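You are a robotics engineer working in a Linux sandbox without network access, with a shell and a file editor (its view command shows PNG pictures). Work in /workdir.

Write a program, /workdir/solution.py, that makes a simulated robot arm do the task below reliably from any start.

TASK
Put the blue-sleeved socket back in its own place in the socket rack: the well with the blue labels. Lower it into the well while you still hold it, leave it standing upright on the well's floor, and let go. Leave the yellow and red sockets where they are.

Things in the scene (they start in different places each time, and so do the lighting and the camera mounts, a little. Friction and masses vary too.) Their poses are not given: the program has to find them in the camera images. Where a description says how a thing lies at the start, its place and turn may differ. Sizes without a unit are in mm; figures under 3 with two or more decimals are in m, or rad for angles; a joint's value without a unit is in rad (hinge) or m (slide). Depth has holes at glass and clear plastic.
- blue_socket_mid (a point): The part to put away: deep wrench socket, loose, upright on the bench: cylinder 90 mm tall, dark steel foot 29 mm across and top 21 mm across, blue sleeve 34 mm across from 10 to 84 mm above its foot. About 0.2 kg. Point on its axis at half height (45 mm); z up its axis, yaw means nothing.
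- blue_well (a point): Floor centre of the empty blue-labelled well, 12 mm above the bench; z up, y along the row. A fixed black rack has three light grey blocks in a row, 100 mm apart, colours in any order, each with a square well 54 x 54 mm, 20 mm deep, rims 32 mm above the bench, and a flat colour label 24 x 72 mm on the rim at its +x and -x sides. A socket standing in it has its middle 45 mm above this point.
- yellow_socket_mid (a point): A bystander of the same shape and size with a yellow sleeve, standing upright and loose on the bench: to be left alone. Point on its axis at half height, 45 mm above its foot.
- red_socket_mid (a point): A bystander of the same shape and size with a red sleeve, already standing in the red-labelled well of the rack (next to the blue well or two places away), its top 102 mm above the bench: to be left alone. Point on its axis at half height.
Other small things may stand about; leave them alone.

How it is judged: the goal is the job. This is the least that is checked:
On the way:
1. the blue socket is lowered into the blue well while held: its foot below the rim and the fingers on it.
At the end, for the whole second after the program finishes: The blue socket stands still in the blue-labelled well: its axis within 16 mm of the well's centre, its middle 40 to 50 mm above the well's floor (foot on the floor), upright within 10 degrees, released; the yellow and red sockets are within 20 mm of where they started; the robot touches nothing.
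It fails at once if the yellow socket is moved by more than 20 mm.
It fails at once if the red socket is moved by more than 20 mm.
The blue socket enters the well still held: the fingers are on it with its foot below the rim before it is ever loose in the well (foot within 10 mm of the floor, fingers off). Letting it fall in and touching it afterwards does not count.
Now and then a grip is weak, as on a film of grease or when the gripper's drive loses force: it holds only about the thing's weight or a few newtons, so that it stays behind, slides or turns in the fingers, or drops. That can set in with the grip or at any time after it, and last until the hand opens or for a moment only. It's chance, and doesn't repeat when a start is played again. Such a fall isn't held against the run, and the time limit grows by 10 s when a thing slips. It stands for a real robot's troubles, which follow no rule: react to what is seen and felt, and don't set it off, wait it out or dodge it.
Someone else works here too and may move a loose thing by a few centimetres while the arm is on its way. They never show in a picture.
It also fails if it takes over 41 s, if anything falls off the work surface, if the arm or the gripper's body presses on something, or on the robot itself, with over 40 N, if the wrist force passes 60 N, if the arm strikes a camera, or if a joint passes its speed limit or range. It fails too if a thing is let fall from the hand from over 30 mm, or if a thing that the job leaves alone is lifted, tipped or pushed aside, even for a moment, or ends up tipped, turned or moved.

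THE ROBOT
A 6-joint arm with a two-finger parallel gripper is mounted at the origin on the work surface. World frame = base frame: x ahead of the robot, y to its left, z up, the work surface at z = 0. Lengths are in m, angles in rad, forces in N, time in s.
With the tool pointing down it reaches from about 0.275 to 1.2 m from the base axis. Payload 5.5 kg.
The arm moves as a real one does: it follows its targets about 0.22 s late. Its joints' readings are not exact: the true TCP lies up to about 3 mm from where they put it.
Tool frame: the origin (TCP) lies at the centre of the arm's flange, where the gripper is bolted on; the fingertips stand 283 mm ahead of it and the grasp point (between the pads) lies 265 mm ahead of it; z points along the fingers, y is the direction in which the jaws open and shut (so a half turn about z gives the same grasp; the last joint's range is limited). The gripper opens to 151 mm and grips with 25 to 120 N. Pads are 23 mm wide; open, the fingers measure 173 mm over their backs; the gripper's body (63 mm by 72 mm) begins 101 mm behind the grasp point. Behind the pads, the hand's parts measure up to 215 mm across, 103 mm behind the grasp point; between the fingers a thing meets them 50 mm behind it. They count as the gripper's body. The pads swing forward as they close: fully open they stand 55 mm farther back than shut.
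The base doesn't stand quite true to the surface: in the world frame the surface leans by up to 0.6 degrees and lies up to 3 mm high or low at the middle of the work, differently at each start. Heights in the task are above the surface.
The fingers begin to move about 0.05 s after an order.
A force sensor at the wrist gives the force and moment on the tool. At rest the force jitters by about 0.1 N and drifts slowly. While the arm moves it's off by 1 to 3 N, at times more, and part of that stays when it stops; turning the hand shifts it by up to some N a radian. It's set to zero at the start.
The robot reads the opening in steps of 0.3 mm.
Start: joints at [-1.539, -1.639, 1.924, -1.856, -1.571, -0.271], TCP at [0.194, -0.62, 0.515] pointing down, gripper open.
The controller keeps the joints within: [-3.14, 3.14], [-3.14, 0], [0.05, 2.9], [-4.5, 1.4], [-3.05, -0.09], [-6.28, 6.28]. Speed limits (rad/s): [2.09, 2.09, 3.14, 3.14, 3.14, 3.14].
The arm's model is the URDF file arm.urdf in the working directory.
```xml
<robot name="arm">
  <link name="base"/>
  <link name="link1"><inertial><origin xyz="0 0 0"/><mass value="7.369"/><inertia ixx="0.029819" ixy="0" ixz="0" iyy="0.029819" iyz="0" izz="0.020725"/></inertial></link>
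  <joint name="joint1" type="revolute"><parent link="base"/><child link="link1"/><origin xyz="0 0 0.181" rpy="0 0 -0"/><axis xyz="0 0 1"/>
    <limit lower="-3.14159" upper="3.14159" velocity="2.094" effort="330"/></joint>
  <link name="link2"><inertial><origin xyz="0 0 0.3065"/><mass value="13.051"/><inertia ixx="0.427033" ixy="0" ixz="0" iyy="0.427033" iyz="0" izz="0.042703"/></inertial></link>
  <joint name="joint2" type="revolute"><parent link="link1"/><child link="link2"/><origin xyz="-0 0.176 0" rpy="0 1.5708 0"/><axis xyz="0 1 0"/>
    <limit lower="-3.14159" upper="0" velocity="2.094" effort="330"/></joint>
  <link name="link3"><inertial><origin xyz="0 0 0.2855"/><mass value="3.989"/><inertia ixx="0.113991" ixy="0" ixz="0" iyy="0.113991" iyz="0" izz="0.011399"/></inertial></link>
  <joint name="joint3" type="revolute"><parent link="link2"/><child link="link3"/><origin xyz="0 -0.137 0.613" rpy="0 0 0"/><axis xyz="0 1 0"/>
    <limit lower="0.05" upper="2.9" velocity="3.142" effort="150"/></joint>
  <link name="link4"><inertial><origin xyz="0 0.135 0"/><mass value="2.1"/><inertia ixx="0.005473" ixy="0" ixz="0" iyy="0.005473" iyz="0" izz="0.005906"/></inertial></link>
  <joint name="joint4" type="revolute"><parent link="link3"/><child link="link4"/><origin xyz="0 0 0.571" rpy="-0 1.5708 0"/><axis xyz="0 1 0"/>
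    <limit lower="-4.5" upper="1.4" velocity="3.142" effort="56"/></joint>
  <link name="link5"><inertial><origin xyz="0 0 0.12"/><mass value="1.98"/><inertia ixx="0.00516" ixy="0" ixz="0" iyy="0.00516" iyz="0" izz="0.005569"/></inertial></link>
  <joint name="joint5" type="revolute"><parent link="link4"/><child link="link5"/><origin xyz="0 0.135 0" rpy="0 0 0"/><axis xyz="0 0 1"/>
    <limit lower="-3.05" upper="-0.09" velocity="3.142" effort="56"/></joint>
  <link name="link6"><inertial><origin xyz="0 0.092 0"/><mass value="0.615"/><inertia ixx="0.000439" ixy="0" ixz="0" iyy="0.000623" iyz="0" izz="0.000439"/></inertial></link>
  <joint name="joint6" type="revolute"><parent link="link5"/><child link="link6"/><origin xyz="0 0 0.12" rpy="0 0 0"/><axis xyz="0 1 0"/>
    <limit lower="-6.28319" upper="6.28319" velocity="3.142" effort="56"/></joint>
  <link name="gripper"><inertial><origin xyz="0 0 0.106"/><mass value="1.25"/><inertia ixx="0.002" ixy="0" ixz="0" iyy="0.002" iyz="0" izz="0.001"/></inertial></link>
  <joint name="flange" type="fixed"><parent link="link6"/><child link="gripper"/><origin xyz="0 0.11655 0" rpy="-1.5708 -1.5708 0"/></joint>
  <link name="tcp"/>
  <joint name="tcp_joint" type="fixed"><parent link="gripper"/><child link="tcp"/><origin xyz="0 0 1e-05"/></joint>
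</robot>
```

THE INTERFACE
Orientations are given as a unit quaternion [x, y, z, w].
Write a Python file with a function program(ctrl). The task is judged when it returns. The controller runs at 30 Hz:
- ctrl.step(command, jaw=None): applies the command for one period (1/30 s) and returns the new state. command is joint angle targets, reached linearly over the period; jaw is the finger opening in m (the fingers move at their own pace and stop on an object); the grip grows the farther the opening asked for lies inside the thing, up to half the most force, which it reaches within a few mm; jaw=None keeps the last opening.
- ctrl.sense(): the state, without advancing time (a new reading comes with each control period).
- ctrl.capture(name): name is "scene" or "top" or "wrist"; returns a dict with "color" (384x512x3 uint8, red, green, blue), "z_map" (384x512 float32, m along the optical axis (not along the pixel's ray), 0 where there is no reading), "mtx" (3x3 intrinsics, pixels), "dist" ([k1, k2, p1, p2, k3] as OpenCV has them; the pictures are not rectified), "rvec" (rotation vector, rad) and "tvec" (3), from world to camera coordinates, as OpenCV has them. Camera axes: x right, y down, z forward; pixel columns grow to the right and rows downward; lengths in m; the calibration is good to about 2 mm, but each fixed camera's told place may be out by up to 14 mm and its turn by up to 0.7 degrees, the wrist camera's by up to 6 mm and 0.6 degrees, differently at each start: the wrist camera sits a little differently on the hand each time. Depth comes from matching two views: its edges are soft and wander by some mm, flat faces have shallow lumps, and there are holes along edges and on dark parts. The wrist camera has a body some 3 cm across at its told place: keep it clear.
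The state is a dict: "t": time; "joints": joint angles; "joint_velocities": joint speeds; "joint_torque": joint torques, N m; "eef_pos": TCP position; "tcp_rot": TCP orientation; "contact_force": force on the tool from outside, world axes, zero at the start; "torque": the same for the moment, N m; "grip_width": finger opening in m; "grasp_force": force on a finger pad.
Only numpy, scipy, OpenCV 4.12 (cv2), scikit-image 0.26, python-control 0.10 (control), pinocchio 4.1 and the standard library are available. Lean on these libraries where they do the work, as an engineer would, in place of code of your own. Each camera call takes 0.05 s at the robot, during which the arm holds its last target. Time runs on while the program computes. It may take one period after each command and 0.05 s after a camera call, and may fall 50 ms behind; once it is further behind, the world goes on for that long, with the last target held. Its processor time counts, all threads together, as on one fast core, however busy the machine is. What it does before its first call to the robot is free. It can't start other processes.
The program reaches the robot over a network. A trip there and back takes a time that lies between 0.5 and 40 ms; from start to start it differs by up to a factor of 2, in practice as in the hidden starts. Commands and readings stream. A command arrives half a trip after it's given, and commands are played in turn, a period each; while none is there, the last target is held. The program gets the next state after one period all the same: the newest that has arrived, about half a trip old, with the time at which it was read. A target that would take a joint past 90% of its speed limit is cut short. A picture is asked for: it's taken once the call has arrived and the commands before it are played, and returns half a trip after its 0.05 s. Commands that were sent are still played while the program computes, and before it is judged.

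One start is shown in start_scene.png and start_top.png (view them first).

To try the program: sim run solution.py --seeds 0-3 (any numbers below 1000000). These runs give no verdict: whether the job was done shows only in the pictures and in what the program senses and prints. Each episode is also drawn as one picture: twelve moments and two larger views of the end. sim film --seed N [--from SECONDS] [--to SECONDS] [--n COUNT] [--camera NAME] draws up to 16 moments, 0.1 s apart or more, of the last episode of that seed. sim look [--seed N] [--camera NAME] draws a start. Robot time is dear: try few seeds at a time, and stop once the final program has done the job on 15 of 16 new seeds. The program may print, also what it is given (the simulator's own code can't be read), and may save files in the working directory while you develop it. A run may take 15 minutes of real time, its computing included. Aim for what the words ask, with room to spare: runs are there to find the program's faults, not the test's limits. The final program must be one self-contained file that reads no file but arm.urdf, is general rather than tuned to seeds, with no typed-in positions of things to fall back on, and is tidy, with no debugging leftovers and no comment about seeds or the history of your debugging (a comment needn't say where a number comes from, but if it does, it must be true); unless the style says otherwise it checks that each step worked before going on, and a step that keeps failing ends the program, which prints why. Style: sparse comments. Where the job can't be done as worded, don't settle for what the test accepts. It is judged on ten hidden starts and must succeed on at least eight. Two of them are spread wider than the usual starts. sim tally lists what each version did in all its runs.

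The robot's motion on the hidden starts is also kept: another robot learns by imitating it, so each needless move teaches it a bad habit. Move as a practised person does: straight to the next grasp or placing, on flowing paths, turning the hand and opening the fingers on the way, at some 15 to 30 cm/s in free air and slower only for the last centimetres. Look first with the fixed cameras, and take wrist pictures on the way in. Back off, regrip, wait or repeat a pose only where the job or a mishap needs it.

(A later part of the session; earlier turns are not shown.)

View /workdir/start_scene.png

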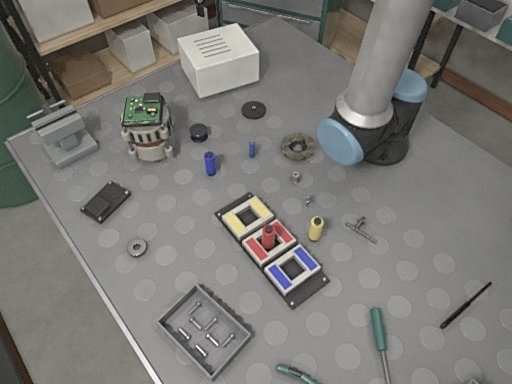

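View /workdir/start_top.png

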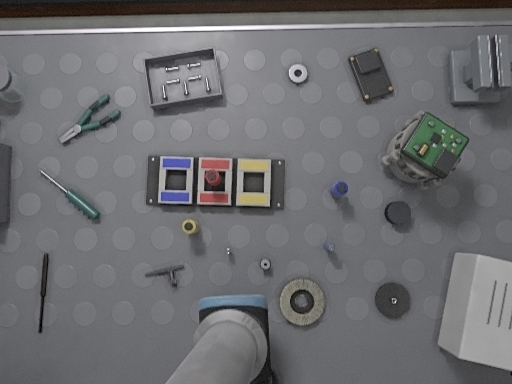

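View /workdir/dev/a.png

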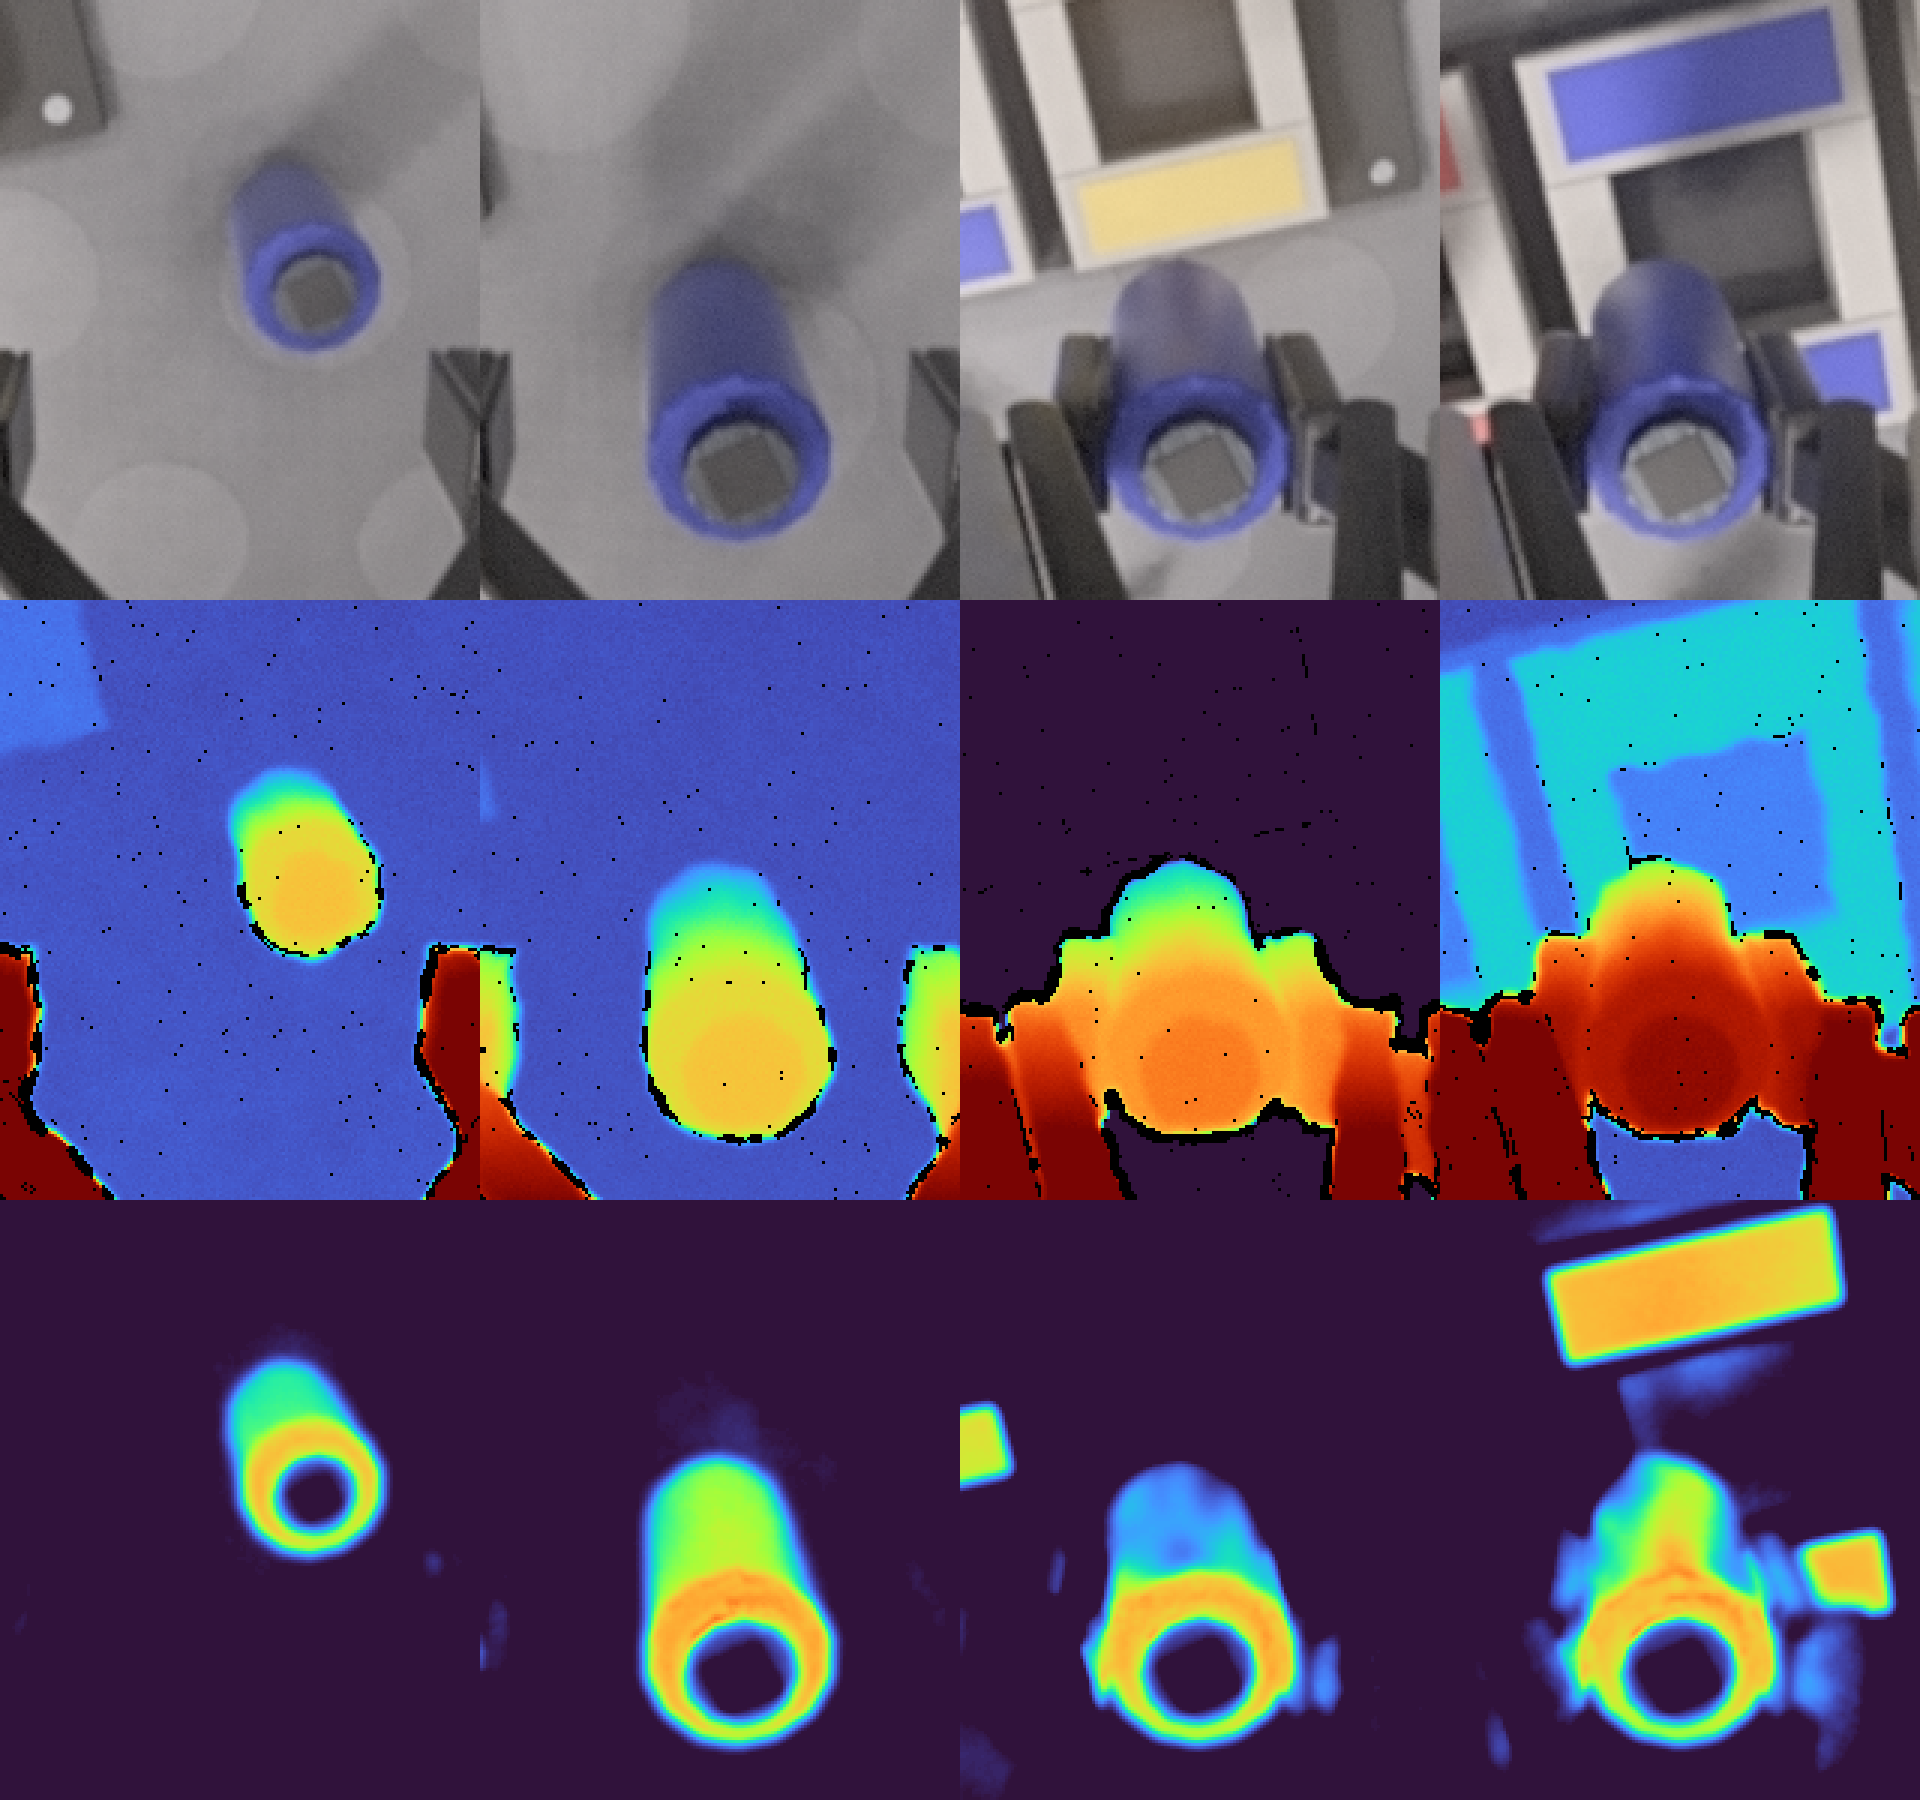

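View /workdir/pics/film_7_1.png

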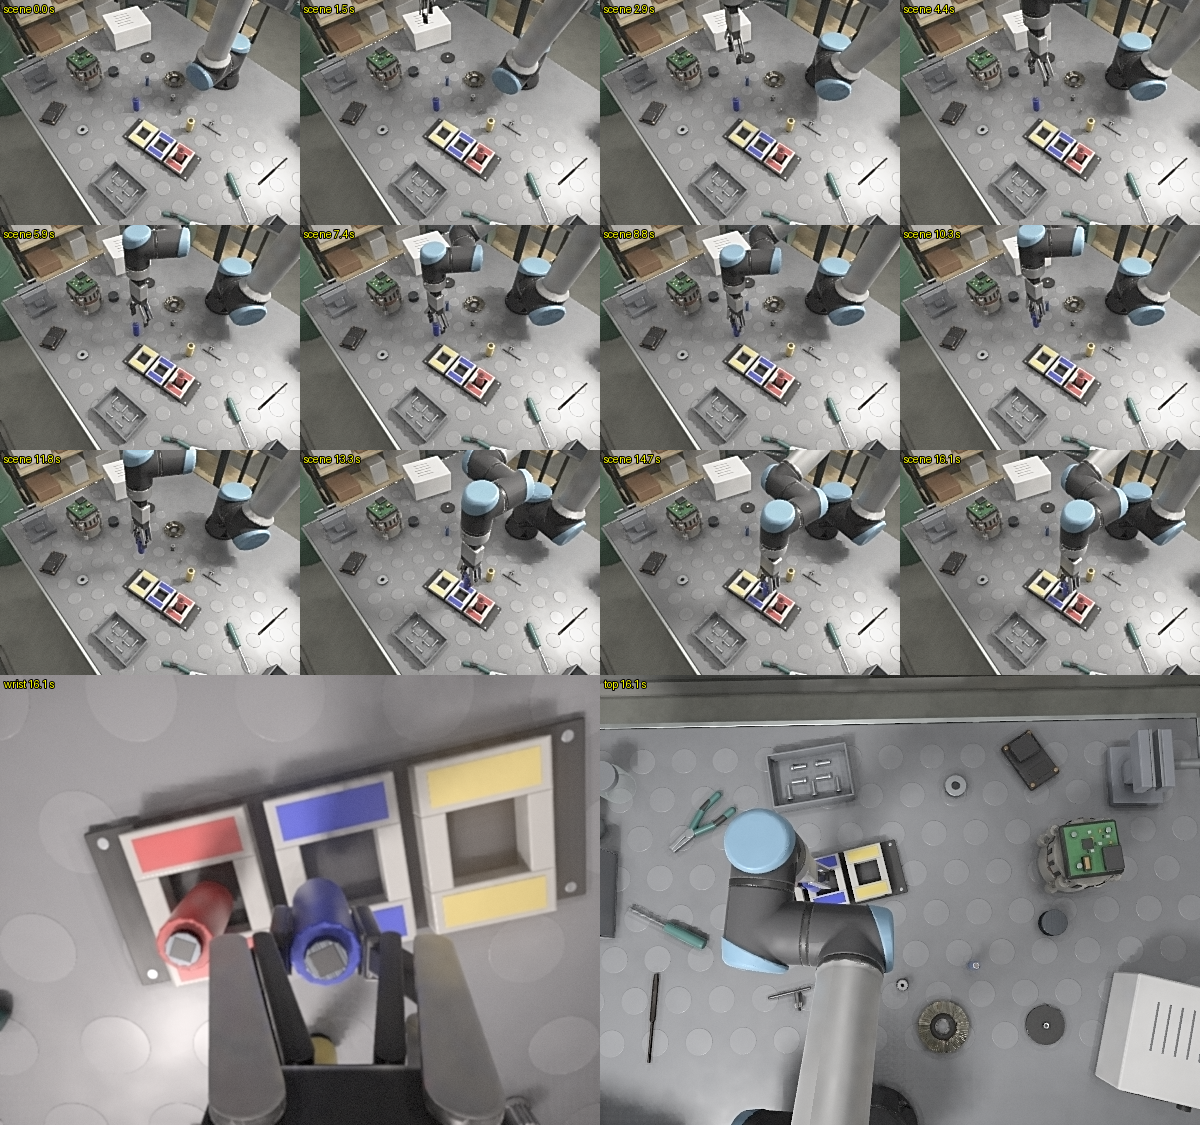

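```bash
cd /workdir; cat > dev/v4.py <<'E'
import pickle,sys,cv2,numpy as np,glob
from scipy.spatial.transform import Rotation as Ro
np.set_printoptions(precision=1,suppress=True,linewidth=200)
log,pics=pickle.load(open(sys.argv[1],'rb'))
items=[(pics[i][1],pics[i][3]) for i in (6,15)]+[(d['s'],d['wrist']) for d in (pickle.load(open(f,'rb')) for f in sorted(glob.glob('dev/g_*')))]
rows=[]
for s,c in items:
    R=cv2.Rodrigues(c['rvec'])[0];K=c['mtx']
    u,v=np.meshgrid(np.arange(512),np.arange(384));z=c['z_map']
    P=(np.stack([(u-K[0,2])/K[0,0]*z,(v-K[1,2])/K[0,0]*z,z],-1)-c['tvec'])@R
    P=(P-s['eef_pos'])@Ro.from_quat(s['tcp_rot']).as_matrix()*1000
    m=(z>0)&(P[...,2]<330);Q=P[m];C=c['color'][m]
    im=np.full((600,1200,3),255,'u1')
    for g in range(-120,121,20): im[:,400+g*3]=220;
    for g in range(-40,41,10): im[:,1000+g*3]=220
    im[(np.arange(140,320,20)-120)*3]=220
    k=(Q[:,2]>121)&(Q[:,2]<319)&(abs(Q[:,0])<60)&(abs(Q[:,1])<130);Q=Q[k]
    col=cv2.applyColorMap(np.clip((Q[:,0]+20)*5,0,255).astype('u1')[:,None],cv2.COLORMAP_TURBO)[:,0]
    im[((Q[:,2]-120)*3).astype(int),(400+Q[:,1]*3).astype(int)]=col
    im[((Q[:,2]-120)*3).astype(int),(1000+Q[:,0]*3).astype(int)]=col
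    rows.append(im)
    w=s['grip_width']*1000;tip=283-(80-np.sqrt(6400-w*w/4))
    o=[]
    for sg in(-1,1):
        k=(Q[:,2]>tip-30)&(Q[:,2]<tip-8)&(abs(Q[:,1]*sg-w/2-5)<14)&(abs(Q[:,0])<25)
        o+=[k.sum(),np.percentile(Q[k,0],[50,80,95]),np.percentile(Q[k,1]*sg-w/2,[10,30,50,90])]
    print(*o)
cv2.imwrite('dev/a.png',np.vstack(rows[:3]))
E
python3 dev/v4.py $(ls -t dev/r_*|head -1)
```

View /workdir/dev/a.png

```text
355 [ 9.  10.3 10.7] [ 2.9  3.7  5.1 10.2] 535 [ 4.8  9.4 10.6] [-3.8 -3.3 -2.6  3.1]
505 [ 9.5 13.7 15. ] [-6.9 -2.4  1.7  9.7] 352 [ 9.  10.  10.6] [-6.7 -2.9 -0.6  4.6]
1091 [4.8 7.5 8.3] [-2.1 -1.4 -1.1  5.2] 1407 [0.9 6.3 7.3] [2.6 3.2 3.6 8.2]
1085 [ 6.6  9.8 10.5] [2.6 3.  3.5 9.5] 1374 [ 5.  10.  10.8] [-3.1 -2.7 -2.3  2.6]
1047 [6.  8.8 9.4] [-2.9 -2.6 -2.3  4.5] 1390 [3.4 8.3 9.3] [3.1 3.6 4.  8.4]
1042 [ 8.8 12.2 12.9] [-1.4 -0.8 -0.3  5.9] 1442 [ 7.  12.1 12.9] [1.4 1.8 2.1 7.1]
892 [10.1 12.3 12.9] [-0.9 -0.4  0.1  5.7] 1145 [ 9.7 12.6 13.4] [1.5 2.1 2.5 7.6]
955 [14.5 16.  16.8] [-2.6 -2.2 -1.8  4.7] 1202 [11.7 15.1 16. ] [3.  3.4 3.8 9.2]
```

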